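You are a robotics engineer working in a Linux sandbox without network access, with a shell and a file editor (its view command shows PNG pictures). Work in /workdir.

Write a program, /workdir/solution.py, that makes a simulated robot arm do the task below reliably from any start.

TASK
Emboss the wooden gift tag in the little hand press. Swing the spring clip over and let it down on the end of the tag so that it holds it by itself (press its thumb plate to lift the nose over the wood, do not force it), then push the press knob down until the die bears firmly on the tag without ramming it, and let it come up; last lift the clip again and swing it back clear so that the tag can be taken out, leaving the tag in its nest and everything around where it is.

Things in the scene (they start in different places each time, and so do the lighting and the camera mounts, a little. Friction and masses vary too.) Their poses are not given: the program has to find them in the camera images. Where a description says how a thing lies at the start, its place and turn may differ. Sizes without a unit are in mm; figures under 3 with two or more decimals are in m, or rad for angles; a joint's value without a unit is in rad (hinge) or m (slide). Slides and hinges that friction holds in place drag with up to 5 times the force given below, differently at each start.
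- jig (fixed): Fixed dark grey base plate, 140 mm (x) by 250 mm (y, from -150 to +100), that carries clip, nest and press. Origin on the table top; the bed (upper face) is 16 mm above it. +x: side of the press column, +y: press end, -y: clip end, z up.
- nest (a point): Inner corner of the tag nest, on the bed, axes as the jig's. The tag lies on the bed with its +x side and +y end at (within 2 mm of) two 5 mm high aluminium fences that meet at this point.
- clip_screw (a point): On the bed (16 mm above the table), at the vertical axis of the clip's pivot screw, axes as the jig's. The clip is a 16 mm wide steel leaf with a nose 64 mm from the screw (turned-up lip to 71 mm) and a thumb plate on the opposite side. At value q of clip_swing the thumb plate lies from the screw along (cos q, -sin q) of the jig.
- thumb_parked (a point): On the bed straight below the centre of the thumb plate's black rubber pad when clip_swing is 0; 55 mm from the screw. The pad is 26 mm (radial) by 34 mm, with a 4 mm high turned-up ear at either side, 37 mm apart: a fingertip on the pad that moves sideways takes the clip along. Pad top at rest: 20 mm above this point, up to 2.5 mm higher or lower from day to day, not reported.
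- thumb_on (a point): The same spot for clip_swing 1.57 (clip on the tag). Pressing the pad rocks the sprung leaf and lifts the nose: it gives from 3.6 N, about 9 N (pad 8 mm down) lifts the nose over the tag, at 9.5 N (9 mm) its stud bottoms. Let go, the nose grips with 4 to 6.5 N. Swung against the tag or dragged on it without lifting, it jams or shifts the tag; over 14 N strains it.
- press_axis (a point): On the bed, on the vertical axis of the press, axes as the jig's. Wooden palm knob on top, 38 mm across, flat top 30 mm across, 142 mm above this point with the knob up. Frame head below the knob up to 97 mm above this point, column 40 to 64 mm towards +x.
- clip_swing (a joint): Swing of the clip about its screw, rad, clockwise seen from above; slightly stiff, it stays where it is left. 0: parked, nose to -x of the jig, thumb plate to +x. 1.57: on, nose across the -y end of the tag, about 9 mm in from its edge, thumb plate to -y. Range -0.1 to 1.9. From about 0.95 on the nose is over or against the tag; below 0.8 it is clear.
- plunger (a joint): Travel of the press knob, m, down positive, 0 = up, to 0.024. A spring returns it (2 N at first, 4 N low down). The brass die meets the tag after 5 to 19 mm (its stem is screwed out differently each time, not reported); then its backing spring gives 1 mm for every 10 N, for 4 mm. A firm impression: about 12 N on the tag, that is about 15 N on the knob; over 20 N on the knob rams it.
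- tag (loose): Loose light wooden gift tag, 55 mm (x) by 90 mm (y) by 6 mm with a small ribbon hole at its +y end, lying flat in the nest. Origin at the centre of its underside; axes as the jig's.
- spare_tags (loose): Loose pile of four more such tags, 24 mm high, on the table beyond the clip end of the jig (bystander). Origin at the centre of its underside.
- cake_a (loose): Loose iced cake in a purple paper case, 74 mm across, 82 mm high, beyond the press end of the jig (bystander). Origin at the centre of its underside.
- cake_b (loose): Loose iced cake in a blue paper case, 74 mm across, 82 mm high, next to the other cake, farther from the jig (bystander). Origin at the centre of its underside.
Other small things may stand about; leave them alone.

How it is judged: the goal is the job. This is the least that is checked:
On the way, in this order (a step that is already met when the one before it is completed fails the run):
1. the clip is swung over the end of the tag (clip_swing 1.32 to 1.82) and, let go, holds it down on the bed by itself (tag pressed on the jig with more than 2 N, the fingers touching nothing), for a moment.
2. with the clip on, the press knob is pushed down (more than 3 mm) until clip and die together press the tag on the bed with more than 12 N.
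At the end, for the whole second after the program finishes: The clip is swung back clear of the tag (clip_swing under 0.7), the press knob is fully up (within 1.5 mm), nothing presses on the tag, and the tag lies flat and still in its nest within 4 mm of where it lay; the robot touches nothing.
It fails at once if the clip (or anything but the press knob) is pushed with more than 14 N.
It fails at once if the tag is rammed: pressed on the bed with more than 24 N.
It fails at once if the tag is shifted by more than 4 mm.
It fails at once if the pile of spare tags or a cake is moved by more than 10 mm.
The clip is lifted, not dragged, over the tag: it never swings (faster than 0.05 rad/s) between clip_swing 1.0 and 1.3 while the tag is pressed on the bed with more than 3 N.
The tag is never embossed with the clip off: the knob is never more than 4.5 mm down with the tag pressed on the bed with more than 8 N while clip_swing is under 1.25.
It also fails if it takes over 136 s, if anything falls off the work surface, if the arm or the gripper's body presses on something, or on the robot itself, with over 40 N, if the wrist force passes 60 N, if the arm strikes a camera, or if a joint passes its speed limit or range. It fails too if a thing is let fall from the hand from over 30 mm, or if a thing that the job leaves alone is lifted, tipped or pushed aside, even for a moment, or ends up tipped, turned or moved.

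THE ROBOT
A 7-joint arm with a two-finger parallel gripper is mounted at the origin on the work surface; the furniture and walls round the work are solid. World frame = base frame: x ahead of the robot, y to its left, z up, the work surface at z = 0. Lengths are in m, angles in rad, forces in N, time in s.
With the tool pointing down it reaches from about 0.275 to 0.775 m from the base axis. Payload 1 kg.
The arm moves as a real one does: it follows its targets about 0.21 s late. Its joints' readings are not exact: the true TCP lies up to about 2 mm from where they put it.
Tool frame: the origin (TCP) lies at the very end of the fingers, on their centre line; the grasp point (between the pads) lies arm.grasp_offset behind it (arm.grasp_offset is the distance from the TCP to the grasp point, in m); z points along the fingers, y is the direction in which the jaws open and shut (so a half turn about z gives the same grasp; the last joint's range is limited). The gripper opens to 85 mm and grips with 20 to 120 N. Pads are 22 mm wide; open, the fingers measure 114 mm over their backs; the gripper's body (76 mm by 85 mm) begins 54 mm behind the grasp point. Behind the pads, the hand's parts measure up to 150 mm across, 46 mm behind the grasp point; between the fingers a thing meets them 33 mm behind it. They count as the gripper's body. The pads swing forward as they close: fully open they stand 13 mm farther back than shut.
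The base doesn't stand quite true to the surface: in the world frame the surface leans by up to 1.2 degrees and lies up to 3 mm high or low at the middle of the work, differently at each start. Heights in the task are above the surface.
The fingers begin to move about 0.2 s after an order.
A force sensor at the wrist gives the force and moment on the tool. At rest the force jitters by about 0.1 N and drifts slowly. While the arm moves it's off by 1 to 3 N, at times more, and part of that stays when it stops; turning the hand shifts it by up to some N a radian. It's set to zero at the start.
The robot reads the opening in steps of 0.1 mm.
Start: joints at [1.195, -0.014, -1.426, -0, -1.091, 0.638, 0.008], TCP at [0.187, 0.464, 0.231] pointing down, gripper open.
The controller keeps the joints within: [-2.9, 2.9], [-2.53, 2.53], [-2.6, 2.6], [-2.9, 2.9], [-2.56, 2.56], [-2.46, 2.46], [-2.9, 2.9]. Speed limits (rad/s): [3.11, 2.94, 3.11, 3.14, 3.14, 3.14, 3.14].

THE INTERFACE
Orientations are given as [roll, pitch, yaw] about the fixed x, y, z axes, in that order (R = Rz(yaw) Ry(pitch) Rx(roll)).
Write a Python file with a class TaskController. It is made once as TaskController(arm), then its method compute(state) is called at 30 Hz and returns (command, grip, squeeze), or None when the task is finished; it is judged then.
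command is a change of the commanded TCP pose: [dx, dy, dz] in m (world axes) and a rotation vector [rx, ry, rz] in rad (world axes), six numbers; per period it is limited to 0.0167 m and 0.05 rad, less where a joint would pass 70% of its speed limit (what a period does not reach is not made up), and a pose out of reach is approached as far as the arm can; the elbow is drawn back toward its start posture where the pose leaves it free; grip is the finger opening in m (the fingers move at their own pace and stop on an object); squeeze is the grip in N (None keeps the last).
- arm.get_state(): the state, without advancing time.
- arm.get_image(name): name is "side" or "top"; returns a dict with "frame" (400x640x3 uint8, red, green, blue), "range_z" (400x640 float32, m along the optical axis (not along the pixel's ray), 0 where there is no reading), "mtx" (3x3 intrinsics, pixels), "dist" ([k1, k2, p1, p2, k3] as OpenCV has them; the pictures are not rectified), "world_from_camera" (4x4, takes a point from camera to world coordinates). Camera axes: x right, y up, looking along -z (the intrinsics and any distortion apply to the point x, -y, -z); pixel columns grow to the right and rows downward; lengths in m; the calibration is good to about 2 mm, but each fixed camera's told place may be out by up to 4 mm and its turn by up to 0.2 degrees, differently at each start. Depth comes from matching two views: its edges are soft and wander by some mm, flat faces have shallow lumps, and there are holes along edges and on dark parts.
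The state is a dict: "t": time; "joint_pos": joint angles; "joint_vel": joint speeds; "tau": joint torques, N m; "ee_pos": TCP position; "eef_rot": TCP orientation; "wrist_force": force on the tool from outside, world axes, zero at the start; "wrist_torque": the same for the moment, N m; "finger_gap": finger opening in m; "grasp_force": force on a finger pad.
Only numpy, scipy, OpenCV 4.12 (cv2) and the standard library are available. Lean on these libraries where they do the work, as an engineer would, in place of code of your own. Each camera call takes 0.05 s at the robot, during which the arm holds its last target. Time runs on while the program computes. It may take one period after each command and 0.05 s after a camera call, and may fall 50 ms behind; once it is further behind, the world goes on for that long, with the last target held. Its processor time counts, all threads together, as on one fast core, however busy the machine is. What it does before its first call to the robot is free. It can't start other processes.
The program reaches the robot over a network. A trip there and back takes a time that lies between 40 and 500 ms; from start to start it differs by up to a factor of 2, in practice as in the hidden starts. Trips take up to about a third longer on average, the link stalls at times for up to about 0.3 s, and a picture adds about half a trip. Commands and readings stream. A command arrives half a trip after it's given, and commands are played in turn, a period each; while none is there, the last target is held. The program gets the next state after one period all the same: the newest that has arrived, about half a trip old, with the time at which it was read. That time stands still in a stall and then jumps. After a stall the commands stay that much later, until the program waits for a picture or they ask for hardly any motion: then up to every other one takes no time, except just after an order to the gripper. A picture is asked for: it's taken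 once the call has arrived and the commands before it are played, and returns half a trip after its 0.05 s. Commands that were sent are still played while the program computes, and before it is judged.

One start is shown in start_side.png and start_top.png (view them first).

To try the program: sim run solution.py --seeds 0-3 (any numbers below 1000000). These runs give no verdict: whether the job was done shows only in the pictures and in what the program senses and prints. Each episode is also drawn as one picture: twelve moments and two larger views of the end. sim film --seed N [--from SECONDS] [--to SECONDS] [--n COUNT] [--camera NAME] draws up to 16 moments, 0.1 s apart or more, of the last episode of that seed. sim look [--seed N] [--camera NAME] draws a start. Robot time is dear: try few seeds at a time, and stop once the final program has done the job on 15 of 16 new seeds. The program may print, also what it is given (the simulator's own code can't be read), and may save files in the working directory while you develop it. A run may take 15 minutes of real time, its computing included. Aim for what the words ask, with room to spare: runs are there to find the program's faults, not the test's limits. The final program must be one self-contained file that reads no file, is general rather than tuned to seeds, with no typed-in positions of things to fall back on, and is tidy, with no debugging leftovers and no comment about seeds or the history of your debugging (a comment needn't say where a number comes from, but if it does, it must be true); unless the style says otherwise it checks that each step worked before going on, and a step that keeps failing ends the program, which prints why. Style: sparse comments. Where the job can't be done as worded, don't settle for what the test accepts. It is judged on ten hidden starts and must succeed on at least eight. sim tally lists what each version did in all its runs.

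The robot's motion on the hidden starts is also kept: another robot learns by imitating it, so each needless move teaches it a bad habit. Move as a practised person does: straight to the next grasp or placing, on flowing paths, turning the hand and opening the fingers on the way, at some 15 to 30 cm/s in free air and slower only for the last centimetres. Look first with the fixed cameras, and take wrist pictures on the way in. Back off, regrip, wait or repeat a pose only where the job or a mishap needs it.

View /workdir/start_side.png

View /workdir/start_top.png

```bash
cd /workdir; ls -la; sim --help; sim run --help; sim look --help; sim film --help; nproc; python3 -c "import matplotlib; print(1)"
```

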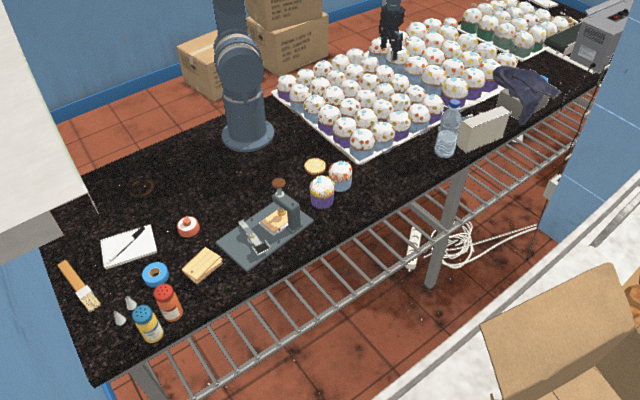

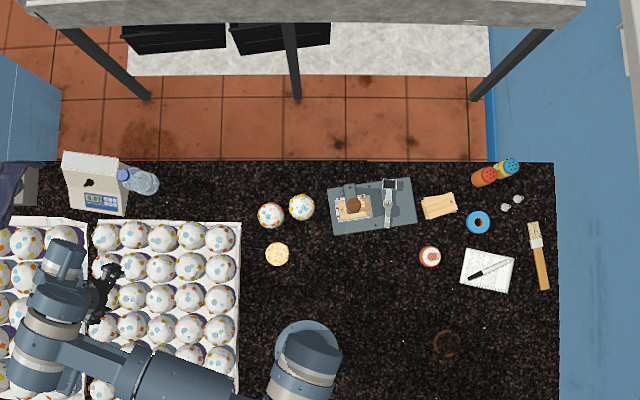

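```text
total 944
drwxr-xr-x  3 agent agent   4096 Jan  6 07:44 .
drwxr-xr-x 23 root  root    4096 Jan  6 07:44 ..
drwxr-xr-x  2 agent agent   4096 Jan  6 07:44 pics
-rw-r--r--  1 agent agent 501016 Jan  1  1970 start_side.png
-rw-r--r--  1 agent agent 448058 Jan  1  1970 start_top.png
usage: sim [-h] {run,look,film,tally} ...

positional arguments:
  {run,look,film,tally}

options:
  -h, --help            show this help message and exit
usage: sim run [-h] [--seeds SEEDS] [--film] program

positional arguments:
  program

options:
  -h, --help     show this help message and exit
  --seeds SEEDS
  --film
usage: sim look [-h] [--seed SEED] [--camera CAMERA]

options:
  -h, --help       show this help message and exit
  --seed SEED
  --camera CAMERA
usage: sim film [-h] [--seed SEED] [--from START] [--to STOP] [--n N]
                [--camera CAMERA]

options:
  -h, --help       show this help message and exit
  --seed SEED
  --from START
  --to STOP
  --n N
  --camera CAMERA
4
Traceback (most recent call last):
  File "<string>", line 1, in <module>
    import matplotlib; print(1)
    ^^^^^^^^^^^^^^^^^
ModuleNotFoundError: No module named 'matplotlib'
```

```bash
cd /workdir; mkdir -p data; cat > cap.py <<'E'
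import numpy as np, pickle, time, os
class TaskController:
    def __init__(s, arm):
        s.arm=arm
        d={n:[arm.get_image(n) for _ in range(2)] for n in ('top','side')}
        d['state']=arm.get_state(); d['go']=arm.grasp_offset
        k=len(os.listdir('data'))
        pickle.dump(d,open('data/c%d_%d.pkl'%(k,os.getpid()),'wb'))
        print(k,os.getpid(),d['state'],d['go'],[a for a in dir(arm) if a[0]!='_'])
        for n in ('top','side'): print({k:v for k,v in d[n][0].items() if k not in('frame','range_z')})
    def compute(s,st): return None
E
sim run cap.py --seeds 0-0; sim run cap.py --seeds 1-5 | grep -v '^ ' | cut -c1-200; ls data pics
```

```text
seed 0: ran (2.87 s)
  peaks (forces smoothed over 0.04 s; joint_speed as a share of its limit): {'wrist_N': 0.06, 'joint_speed': 0.0}
  printed:
    0 887 {'t': 1.4583, 'joint_pos': array([ 1.19465218e+00, -1.37465221e-02, -1.42600003e+00,  5.80503585e-05,
           -1.09149816e+00,  6.38405687e-01,  7.57885258e-03]), 'joint_vel': array([ 1.46387914e-03, -8.37386282e-05,  1.07297671e-03, -1.30406022e-03,
           -9.79120136e-04,  5.10473879e-04, -5.34314174e-04]), 'tau': array([-9.63222895e-02, -3.97673287e+01,  3.84882902e+01, -1.44632457e+00,
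            1.89852219e+00,  3.73157494e-02, -1.33188031e-03]), 'ee_pos': array([0.18714634, 0.46357234, 0.23106905]), 'eef_rot': array([-3.14153961e+00,  5.65116503e-04,  1.18708252e+00]), 'wrist_force': array([ 0.02536667, -0.07783908, -0.26267555]), 'wrist_torque': array([-0.00203626, -0.00356018,  0.0004001 ]), 'grasp_force': 0.0, 'finger_gap': 0.085436} 0.0187 ['IKError', 'get_image', 'get_state', 'grasp_offset']
    {'mtx': array([[469.01706251,   0.        , 321.65310653],
           [  0.        , 469.01706251, 194.71517309],
           [  0.        ,   0.        ,   1.        ]]), 'dist': array([-0.12608815,  0.        ,  0.        ,  0.        ,  0.        ]), 'world_from_camera': array([[ 0.00407328,  0.99317683, -0.11654691,  0.31190799],
           [-0.99995098,  0.00299354, -0.009438  , -0.02818436],
           [-0.00902472,  0.11657964,  0.99314034,  1.35354961],
           [ 0.        ,  0.        ,  0.        ,  1.        ]])}
    {'mtx': array([[463.06839709,   0.        , 316.48863103],
           [  0.        , 463.06839709, 198.96128542],
           [  0.        ,   0.        ,   1.        ]]), 'dist': array([-0.13090381,  0.        ,  0.        ,  0.        ,  0.        ]), 'world_from_camera': array([[ 0.56605163, -0.58758851,  0.57820869,  1.19883249],
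           [ 0.82436037,  0.40681436, -0.39361409, -0.55776545],
           [-0.00394048,  0.69945823,  0.71466261,  0.98454628],
           [ 0.        ,  0.        ,  0.        ,  1.        ]])}
1 run
seed 1: ran (3.78 s)
seed 2: ran (2.96 s)
seed 3: ran (3.68 s)
seed 4: ran (3.21 s)
seed 5: ran (3.2 s)
5 run
data:
c0_887.pkl
c1_903.pkl
c2_906.pkl
c3_905.pkl
c4_907.pkl
c5_936.pkl

pics:
```

```bash
cd /workdir; cat > v.py <<'E'
import numpy as np, pickle, cv2, glob
def cloud(im):
    h,w=im['range_z'].shape
    uv=np.stack(np.meshgrid(np.arange(w),np.arange(h)),-1).reshape(-1,1,2).astype(np.float32)
    n=cv2.undistortPoints(uv,im['mtx'],im['dist']).reshape(h,w,2)
    z=im['range_z']; P=np.stack([n[...,0]*z,-n[...,1]*z,-z],-1)
    T=im['world_from_camera']; return P@T[:3,:3].T+T[:3,3]
def proj(im,P):
    T=im['world_from_camera']; c=(np.asarray(P,float).reshape(-1,3)-T[:3,3])@T[:3,:3]*[1,-1,-1]
    return cv2.projectPoints(c,np.zeros(3),np.zeros(3),im['mtx'],im['dist'])[0].reshape(-1,2)
if __name__=='__main__':
  fs=sorted(glob.glob('data/c*.pkl'))
  for n in('top','side'):
    rows=[];ful=[]
    for f in fs:
        im=pickle.load(open(f,'rb'))[n][0]
        u,v=proj(im,[.5,-.17,.03])[0].astype(int)
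        s=np.s_[v-55:v+55,u-80:u+80]
        P=cloud(im); z=P[...,2]
        c=cv2.applyColorMap(np.clip((z+.02)/.18*255,0,255).astype(np.uint8),cv2.COLORMAP_TURBO); c[im['range_z']==0]=0
        rows.append(cv2.resize(np.hstack([im['frame'][s][...,::-1],c[s]]),None,fx=3,fy=3,interpolation=cv2.INTER_CUBIC))
    cv2.imwrite(f'pics/{n}.png',np.hstack([np.vstack(rows[:3]),np.vstack(rows[3:6])]))
E
python3 v.py
```

View /workdir/pics/top.png

View /workdir/pics/side.png

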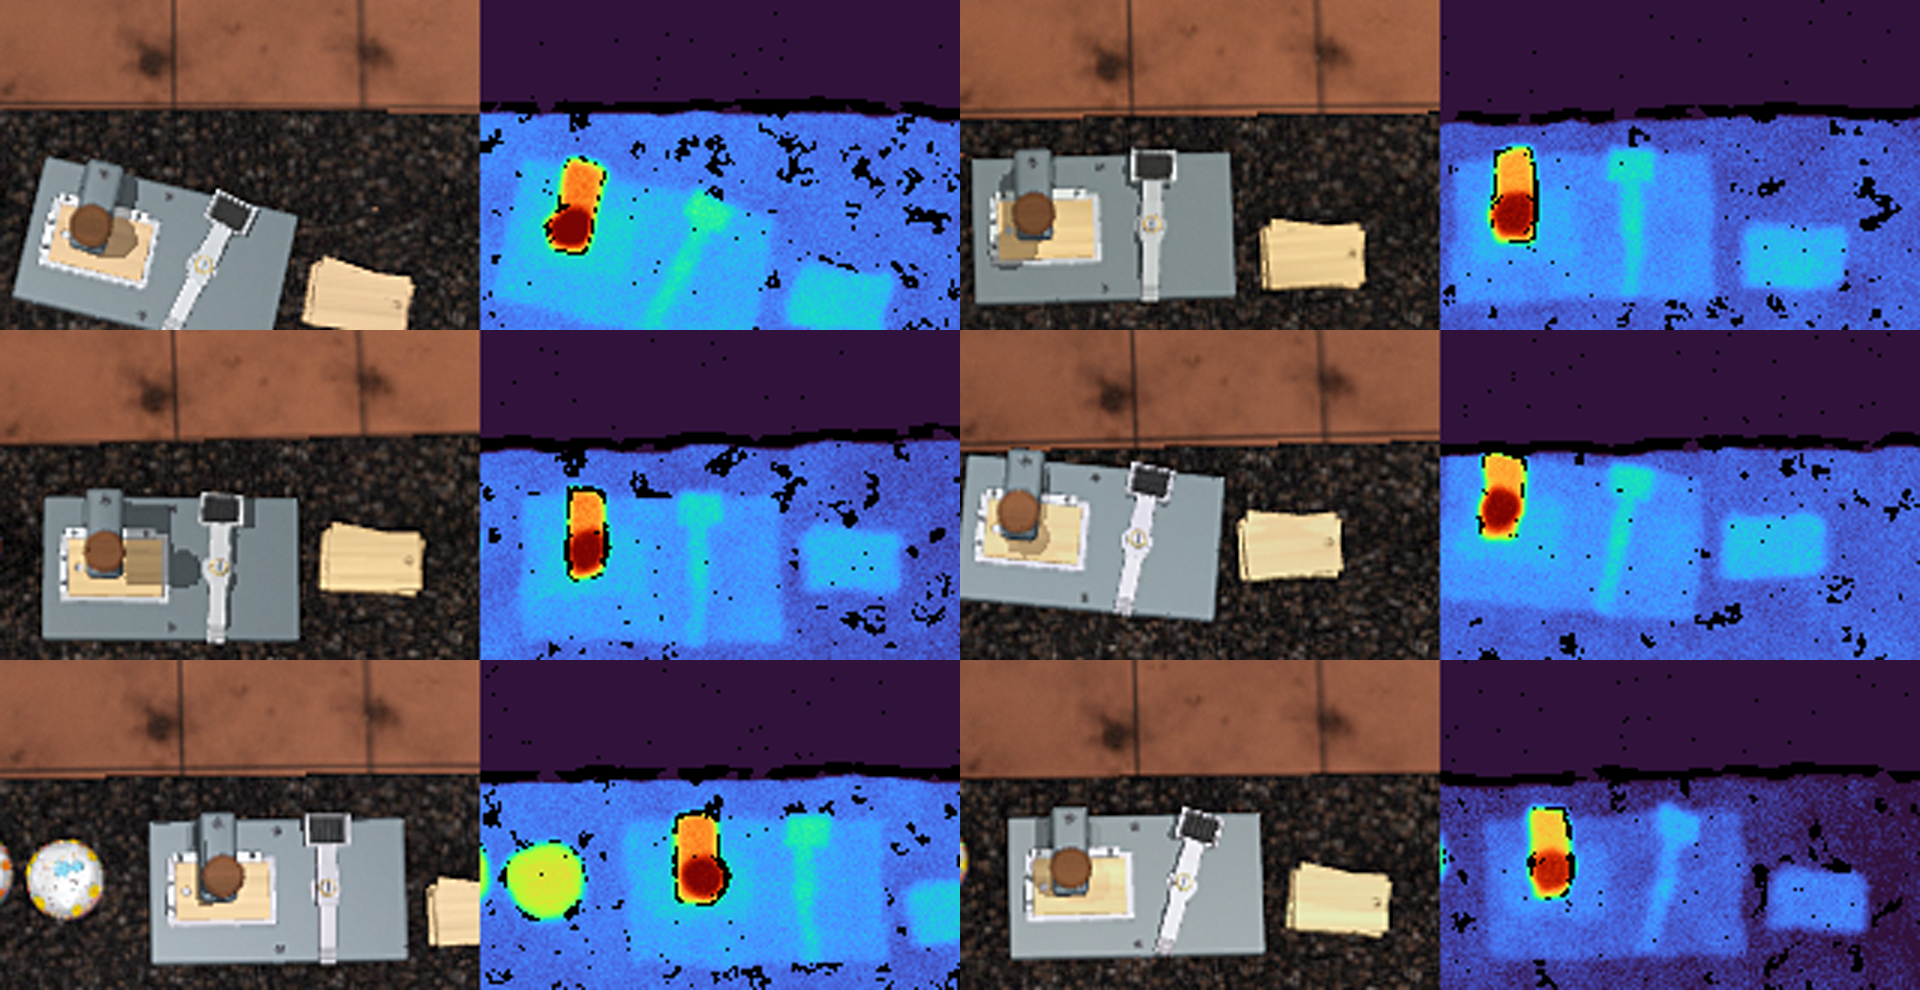

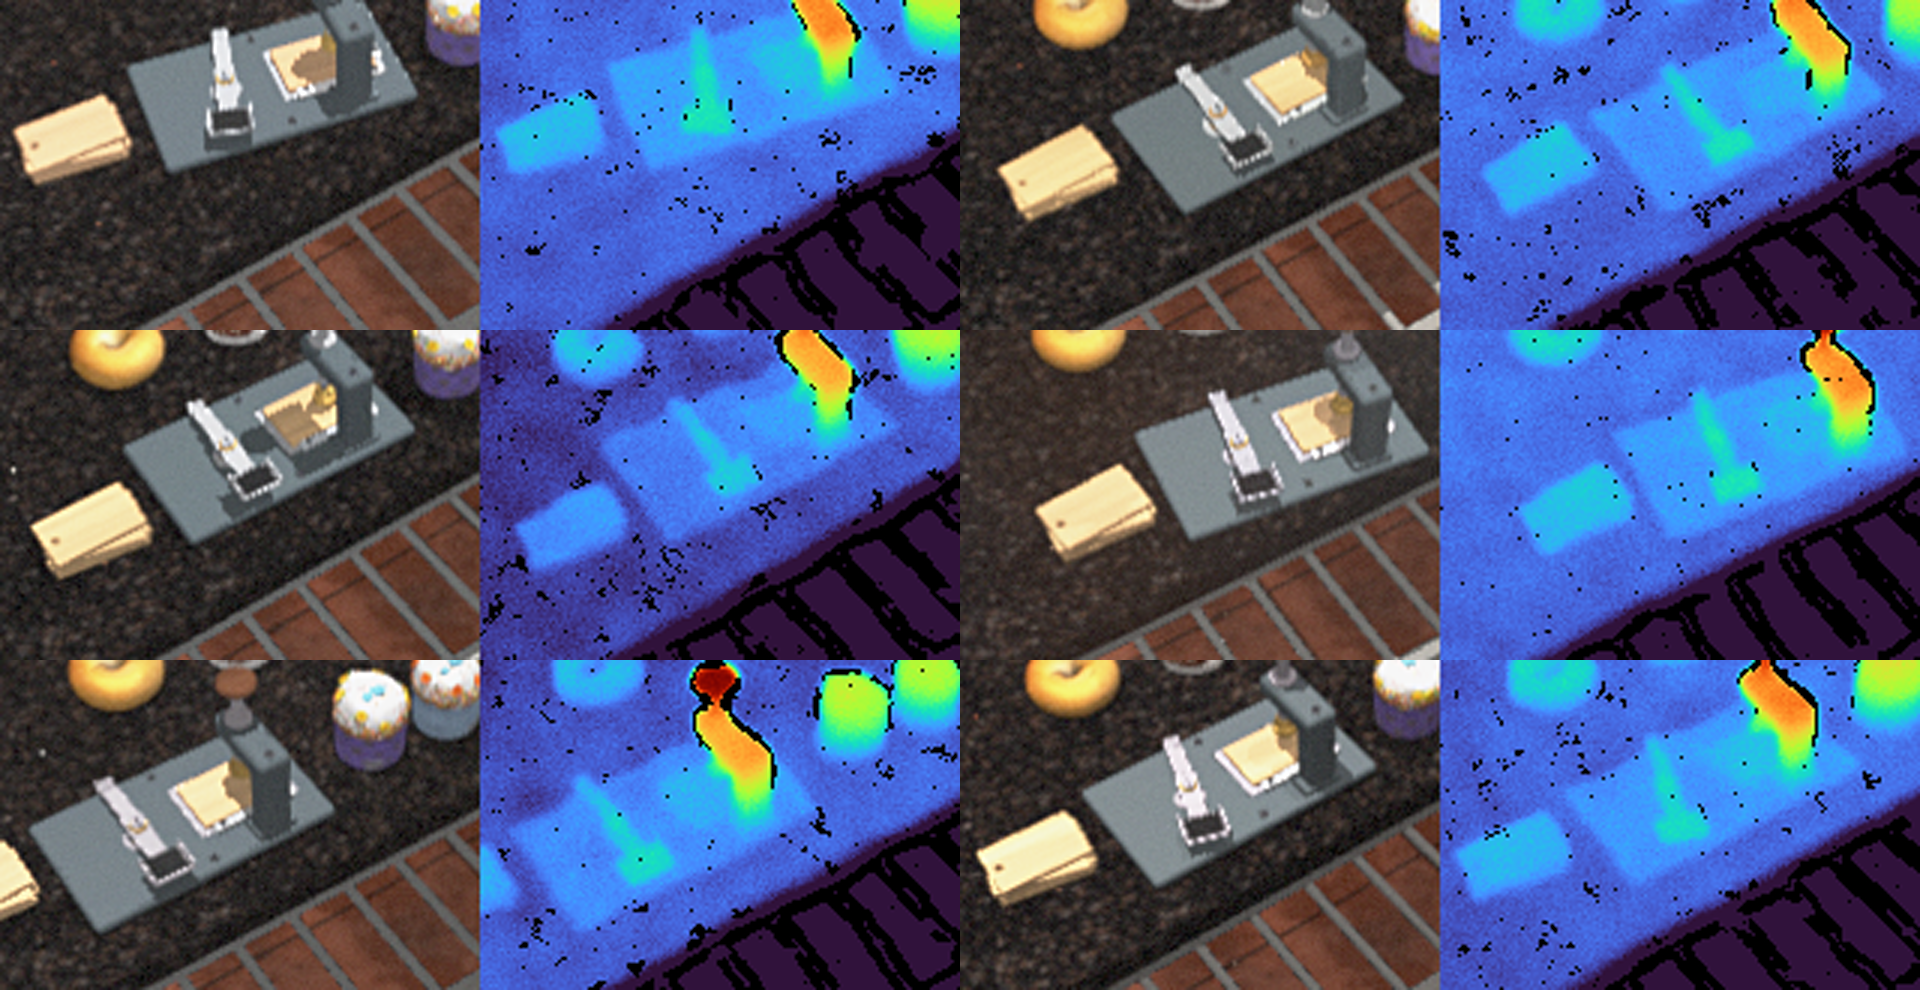

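```bash
cd /workdir; cat > p.py <<'E'
from v import *
from scipy import optimize, ndimage
def plane(P,ok,sel):
    Q=P[ok&sel][::3]; A=np.c_[Q[:,:2],np.ones(len(Q))]; c=np.array([0,0,np.median(Q[:,2])])
    for tol in(.015,.008,.005,.004,.004):
        k=abs(Q[:,2]-A@c)<tol; c=np.linalg.lstsq(A[k],Q[k,2],rcond=None)[0]
    return c,np.std((Q[:,2]-A@c)[k])
def frame(x,y,yaw,c):
    n=np.array([-c[0],-c[1],1]);n/=np.linalg.norm(n)
    ex=np.array([np.cos(yaw),np.sin(yaw),0]);ex[2]=c[:2]@ex[:2];ex/=np.linalg.norm(ex)
    T=np.eye(4);T[:3,:3]=np.c_[ex,np.cross(n,ex),n];T[:3,3]=[x,y,c@[x,y,1]];return T
def samp(im,img,P):
    uv=proj(im,P); return ndimage.map_coordinates(img,uv[:,::-1].T,order=1).reshape(P.shape[:-1])
def tw(T,p): return np.asarray(p)@T[:3,:3].T+T[:3,3]
def ortho(im,T,h,res=.0005):
    X,Y=np.meshgrid(np.arange(-.09,.09,res),np.arange(.12,-.17,-res))
    uv=proj(im,tw(T,np.stack([X,Y,X*0+h],-1))).reshape(*X.shape,2).astype(np.float32)
    return cv2.remap(im['frame'],uv[...,0],uv[...,1],cv2.INTER_CUBIC)[...,::-1].copy()
if __name__=='__main__':
  O={}
  for f in sorted(glob.glob('data/c*.pkl')):
    d=pickle.load(open(f,'rb'))
    for n in('top','side'):
        im=d[n][0];P=cloud(im);ok=im['range_z']>0
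        c,sd=plane(P,ok,(abs(P[...,2])<.03)&(P[...,0]>.15)&(P[...,0]<.75)&(abs(P[...,1]+.15)<.45))
        H=P[...,2]-P[...,:2]@c[:2]-c[2]
        g=im['frame'].astype(float)
        if n=='top':
            m=ok&(H>.009)&(H<.05)&(g[...,2]>g[...,0])&(g[...,1]>50)&(P[...,0]>.25)&(P[...,1]<.1)
            m=cv2.morphologyEx(m.astype(np.uint8),cv2.MORPH_CLOSE,np.ones((5,5)))
            L,k=ndimage.label(m);l=np.argmax(np.bincount(L.ravel())[1:])+1
            (x,y),(a,b),t=cv2.minAreaRect(P[(L==l)&ok&(H<.03)][:,:2].astype(np.float32)*1000)
            t=np.radians(t if a<b else t+90); t=(t+np.pi/2)%np.pi-np.pi/2
            p=np.array([x/1000-.025*np.sin(t),y/1000+.025*np.cos(t),t])
        s=np.linspace(-1,1,40)*.92
        E=np.concatenate([np.c_[s*.07,s*0+.1],np.c_[s*.07,s*0-.15],np.c_[s*0+.07,s*.125-.025],np.c_[s*0-.07,s*.125-.025]])
        N=np.repeat([[0,1],[0,-1],[1,0],[-1,0]],40,0)
        G=g[...,2]
        for it in range(3):
            T=frame(*p,c);o=np.arange(-.012,.0121,.0005)
            Q=E[:,None]+N[:,None]*o[:,None];Q=np.dstack([Q,np.full(Q.shape[:2],.016)])
            pr=samp(im,G,tw(T,Q));gr=-ndimage.gaussian_filter1d(pr,3,axis=1,order=1)
            off=o[gr.argmax(1)]
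            A=np.c_[N,E[:,0]*N[:,1]-E[:,1]*N[:,0]]
            r=optimize.least_squares(lambda v:A@v-off,[0,0,0],loss='cauchy',f_scale=.001).x
            p=p+np.r_[T[:2,:2]@r[:2],r[2]]
        T=frame(*p,c)
        J=(P-T[:3,3])@T[:3,:3]
        kn=ok&(J[...,2]>.145)&(J[...,2]<.18)&(np.hypot(J[...,0],J[...,1]-.04)<.04)
        bed=ok&(abs(J[...,0])<.06)&(abs(J[...,1]+.125)<.015)
        print(f[5:7],n,'plane',np.round(c[:2]*1000,1),'z',round(T[2,3]*1000,1),round(sd*1000,1),'pose',np.round(p*1000,1),'edges',np.round(np.median((off-A@r).reshape(4,-1),1)*1000,1),'knob',np.round(np.median(J[kn],0)*1000,1),'bed',np.round(np.median(J[bed][:,2])*1000,1))
        for h in(.016,.034,.158):
            I=ortho(im,T,h)
            for k in range(-8,9,2): cv2.line(I,(180+20*k,0),(180+20*k,8),(0,255,0))
            for k in range(-16,12,2): cv2.line(I,(0,240-20*k),(8,240-20*k),(0,255,0))
            O.setdefault((n,h),[]).append(I)
  cv2.imwrite('pics/o.png',np.vstack([np.hstack(O[n,.034][:5]) for n in('top','side')]))
  cv2.imwrite('pics/m.png',np.vstack([np.hstack([np.mean(O[n,h],0) for h in(.016,.034,.158)]) for n in('top','side')]))
E
python3 p.py
```

View /workdir/pics/o.png

View /workdir/pics/m.png

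```text
c0 top plane [ 0.7 10.6] z 8.3 2.1 pose [ 422.8  -60.9 -229.9] edges [-2.5 -0.5 -1.6 -0.4] knob [ -1.5  37.4 154.5] bed 14.7
c0 side plane [-0.5 12.5] z 3.1 2.0 pose [ 422.8  -62.2 -234.7] edges [-1.  -0.5  2.7  1.2] knob [ -2.2  41.6 158.6] bed 14.7
c1 top plane [ 6.  15.3] z 2.5 2.1 pose [435.8 -75.  -37.7] edges [-0.5 -2.  -1.5 -0.5] knob [  0.3  38.1 155.7] bed 14.6
c1 side plane [ 7.6 18.3] z -5.3 2.0 pose [439.8 -75.2 -41.7] edges [-0.   0.   0.5  2. ] knob [ -5.3  41.7 156.3] bed 12.0
c2 top plane [19.8  2.5] z 4.9 2.1 pose [ 442.6 -179.1    1.4] edges [-2.5 -0.5 -1.9 -0.1] knob [ -2.3  39.2 154.7] bed 11.4
c2 side plane [19.6  0.8] z -1.6 2.0 pose [ 450.6 -179.8   -5.2] edges [-1.  -0.5  1.   0.5] knob [ -1.8  37.8 157.4] bed 12.6
c3 top plane [-17.6   0.6] z -1.2 2.1 pose [446.1 -49.2  10. ] edges [-1.6 -0.9 -1.  -0.4] knob [ -1.   39.3 156.1] bed 14.2
c3 side plane [-16.6  -2.7] z -0.2 2.0 pose [455.6 -57.5   6.3] edges [ 3.1 -0.   0.8  1.7] knob [ -3.   40.3 156.1] bed 11.1
c4 top plane [-13.1  -4.3] z -0.9 2.1 pose [ 469.3  -36.2 -122.8] edges [-1.9 -1.1 -1.  -0.5] knob [  2.   37.3 158.3] bed 14.4
c4 side plane [-12.3  -0.1] z 2.6 2.0 pose [ 476.4  -42.2 -125.1] edges [-0.6 -0.2  0.4  0.8] knob [ -2.6  39.2 155. ] bed 11.5
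c5 top plane [-0.7 17.3] z -11.6 2.1 pose [447.8 -80.6   2.2] edges [-0.5 -1.  -1.  -0.5] knob [ -2.8  39.  154.2] bed 14.5
c5 side plane [-1.5 18.3] z 2.6 2.0 pose [ 4.527e+02 -8.520e+01 -1.000e-01] edges [ 0.8 -0.   0.5  0.5] knob [ -2.5  41.7 156.3] bed 12.6
[ WARN:0@4.883] global loadsave.cpp:1063 imwrite_ Unsupported depth image for selected encoder is fallbacked to CV_8U.
```

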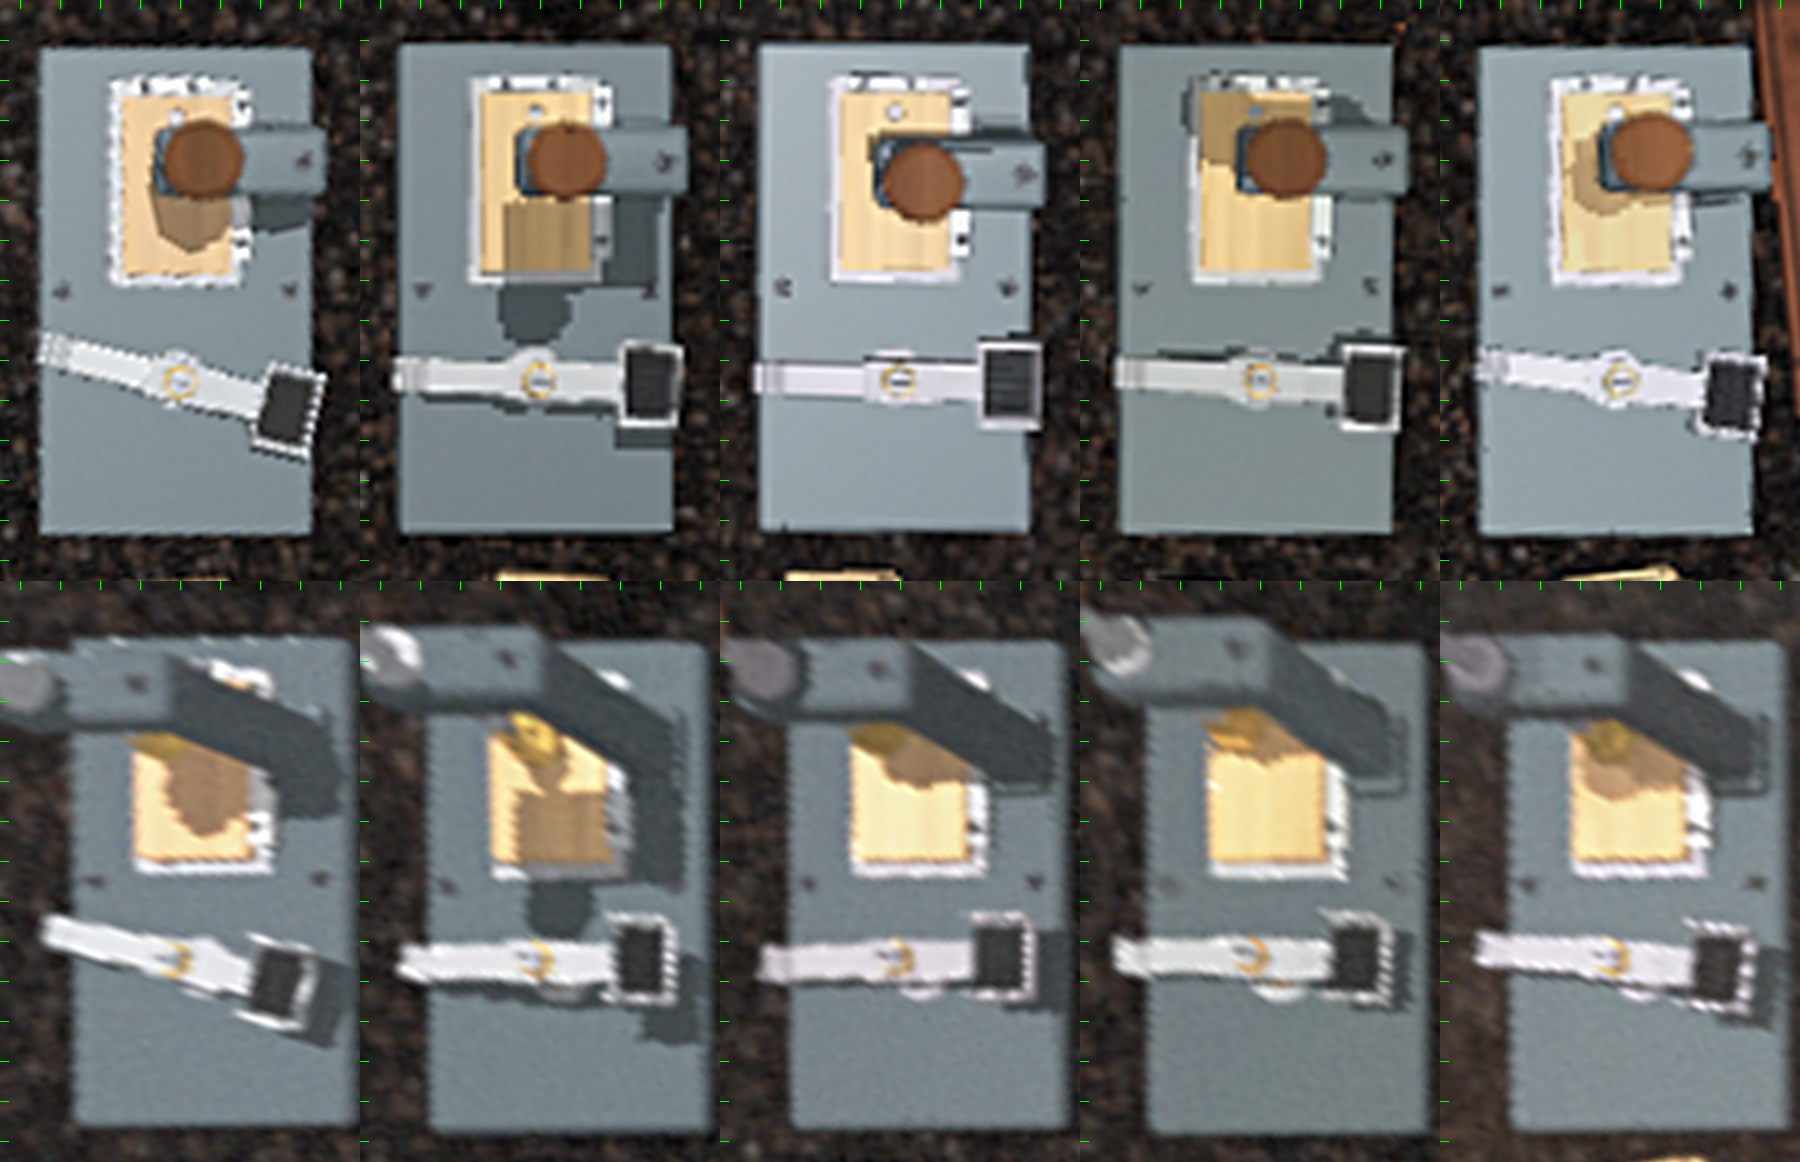

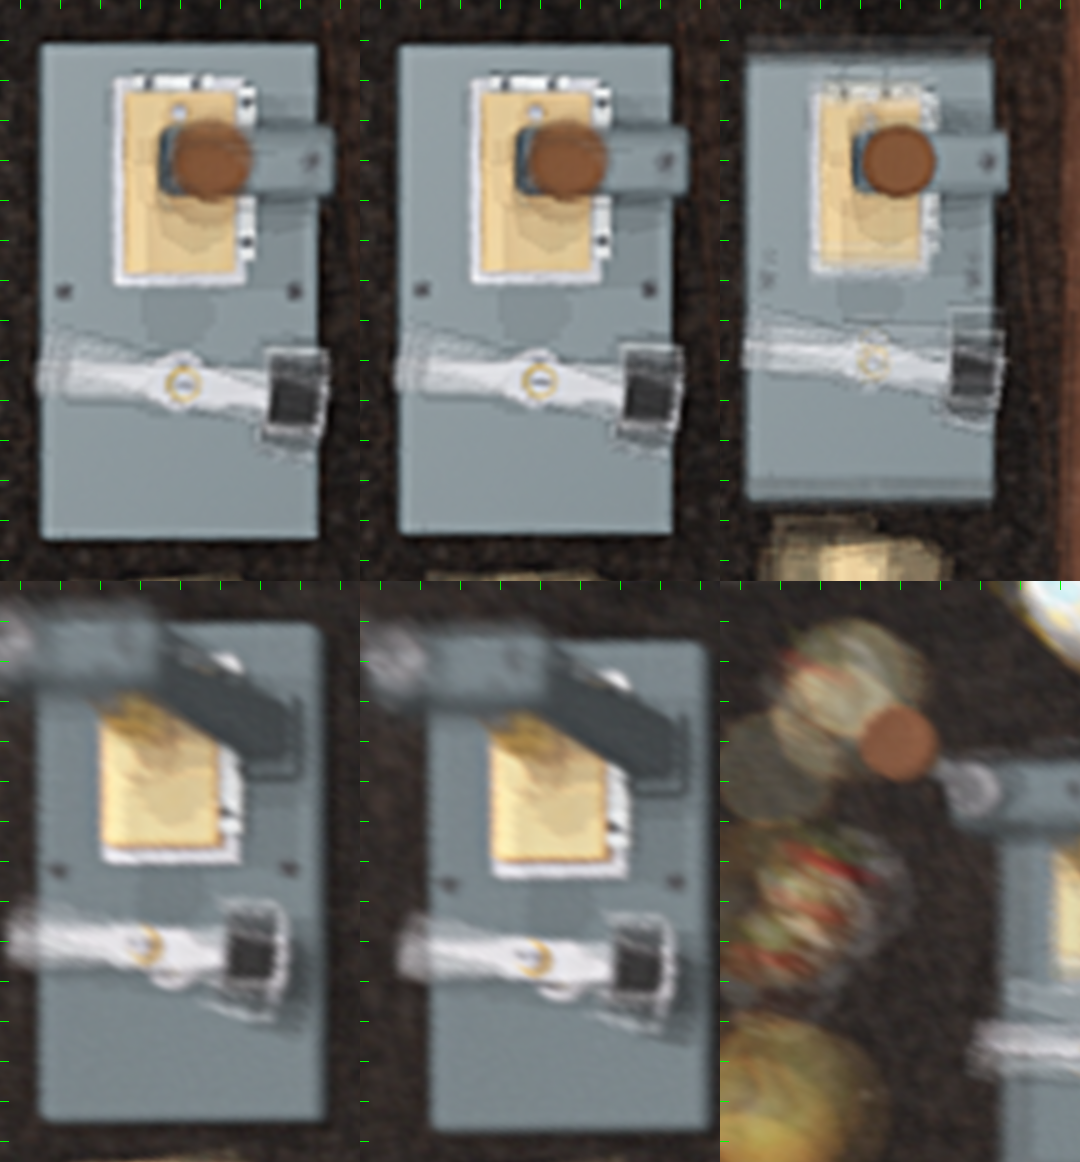

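```bash
cd /workdir; cat > b.py <<'E'
from p import *
R=[]
for n in('top','side'):
  row=[];row2=[]
  for f in sorted(glob.glob('data/c*.pkl')):
    im=pickle.load(open(f,'rb'))[n][0]
    X,Y=np.meshgrid(np.arange(-.15,.15,.001),np.arange(.15,-.15,-.001))
    uv=proj(im,np.stack([X,Y,X*0+.01],-1)).reshape(*X.shape,2).astype(np.float32)
    I=cv2.remap(im['frame'],uv[...,0],uv[...,1],cv2.INTER_CUBIC)[...,::-1].copy()
    I=cv2.convertScaleAbs(I,alpha=1.5)
    row.append(I)
    u,v=proj(im,[0,0,.02])[0].astype(int); v=min(v,360)
    row2.append(cv2.resize(im['frame'][v-40:v+40,u-40:u+40,::-1],(300,300),interpolation=cv2.INTER_CUBIC))
  R+=[np.hstack(row),np.hstack(row2)]
cv2.imwrite('pics/b.png',np.vstack(R))
E
python3 b.py
```

View /workdir/pics/b.png

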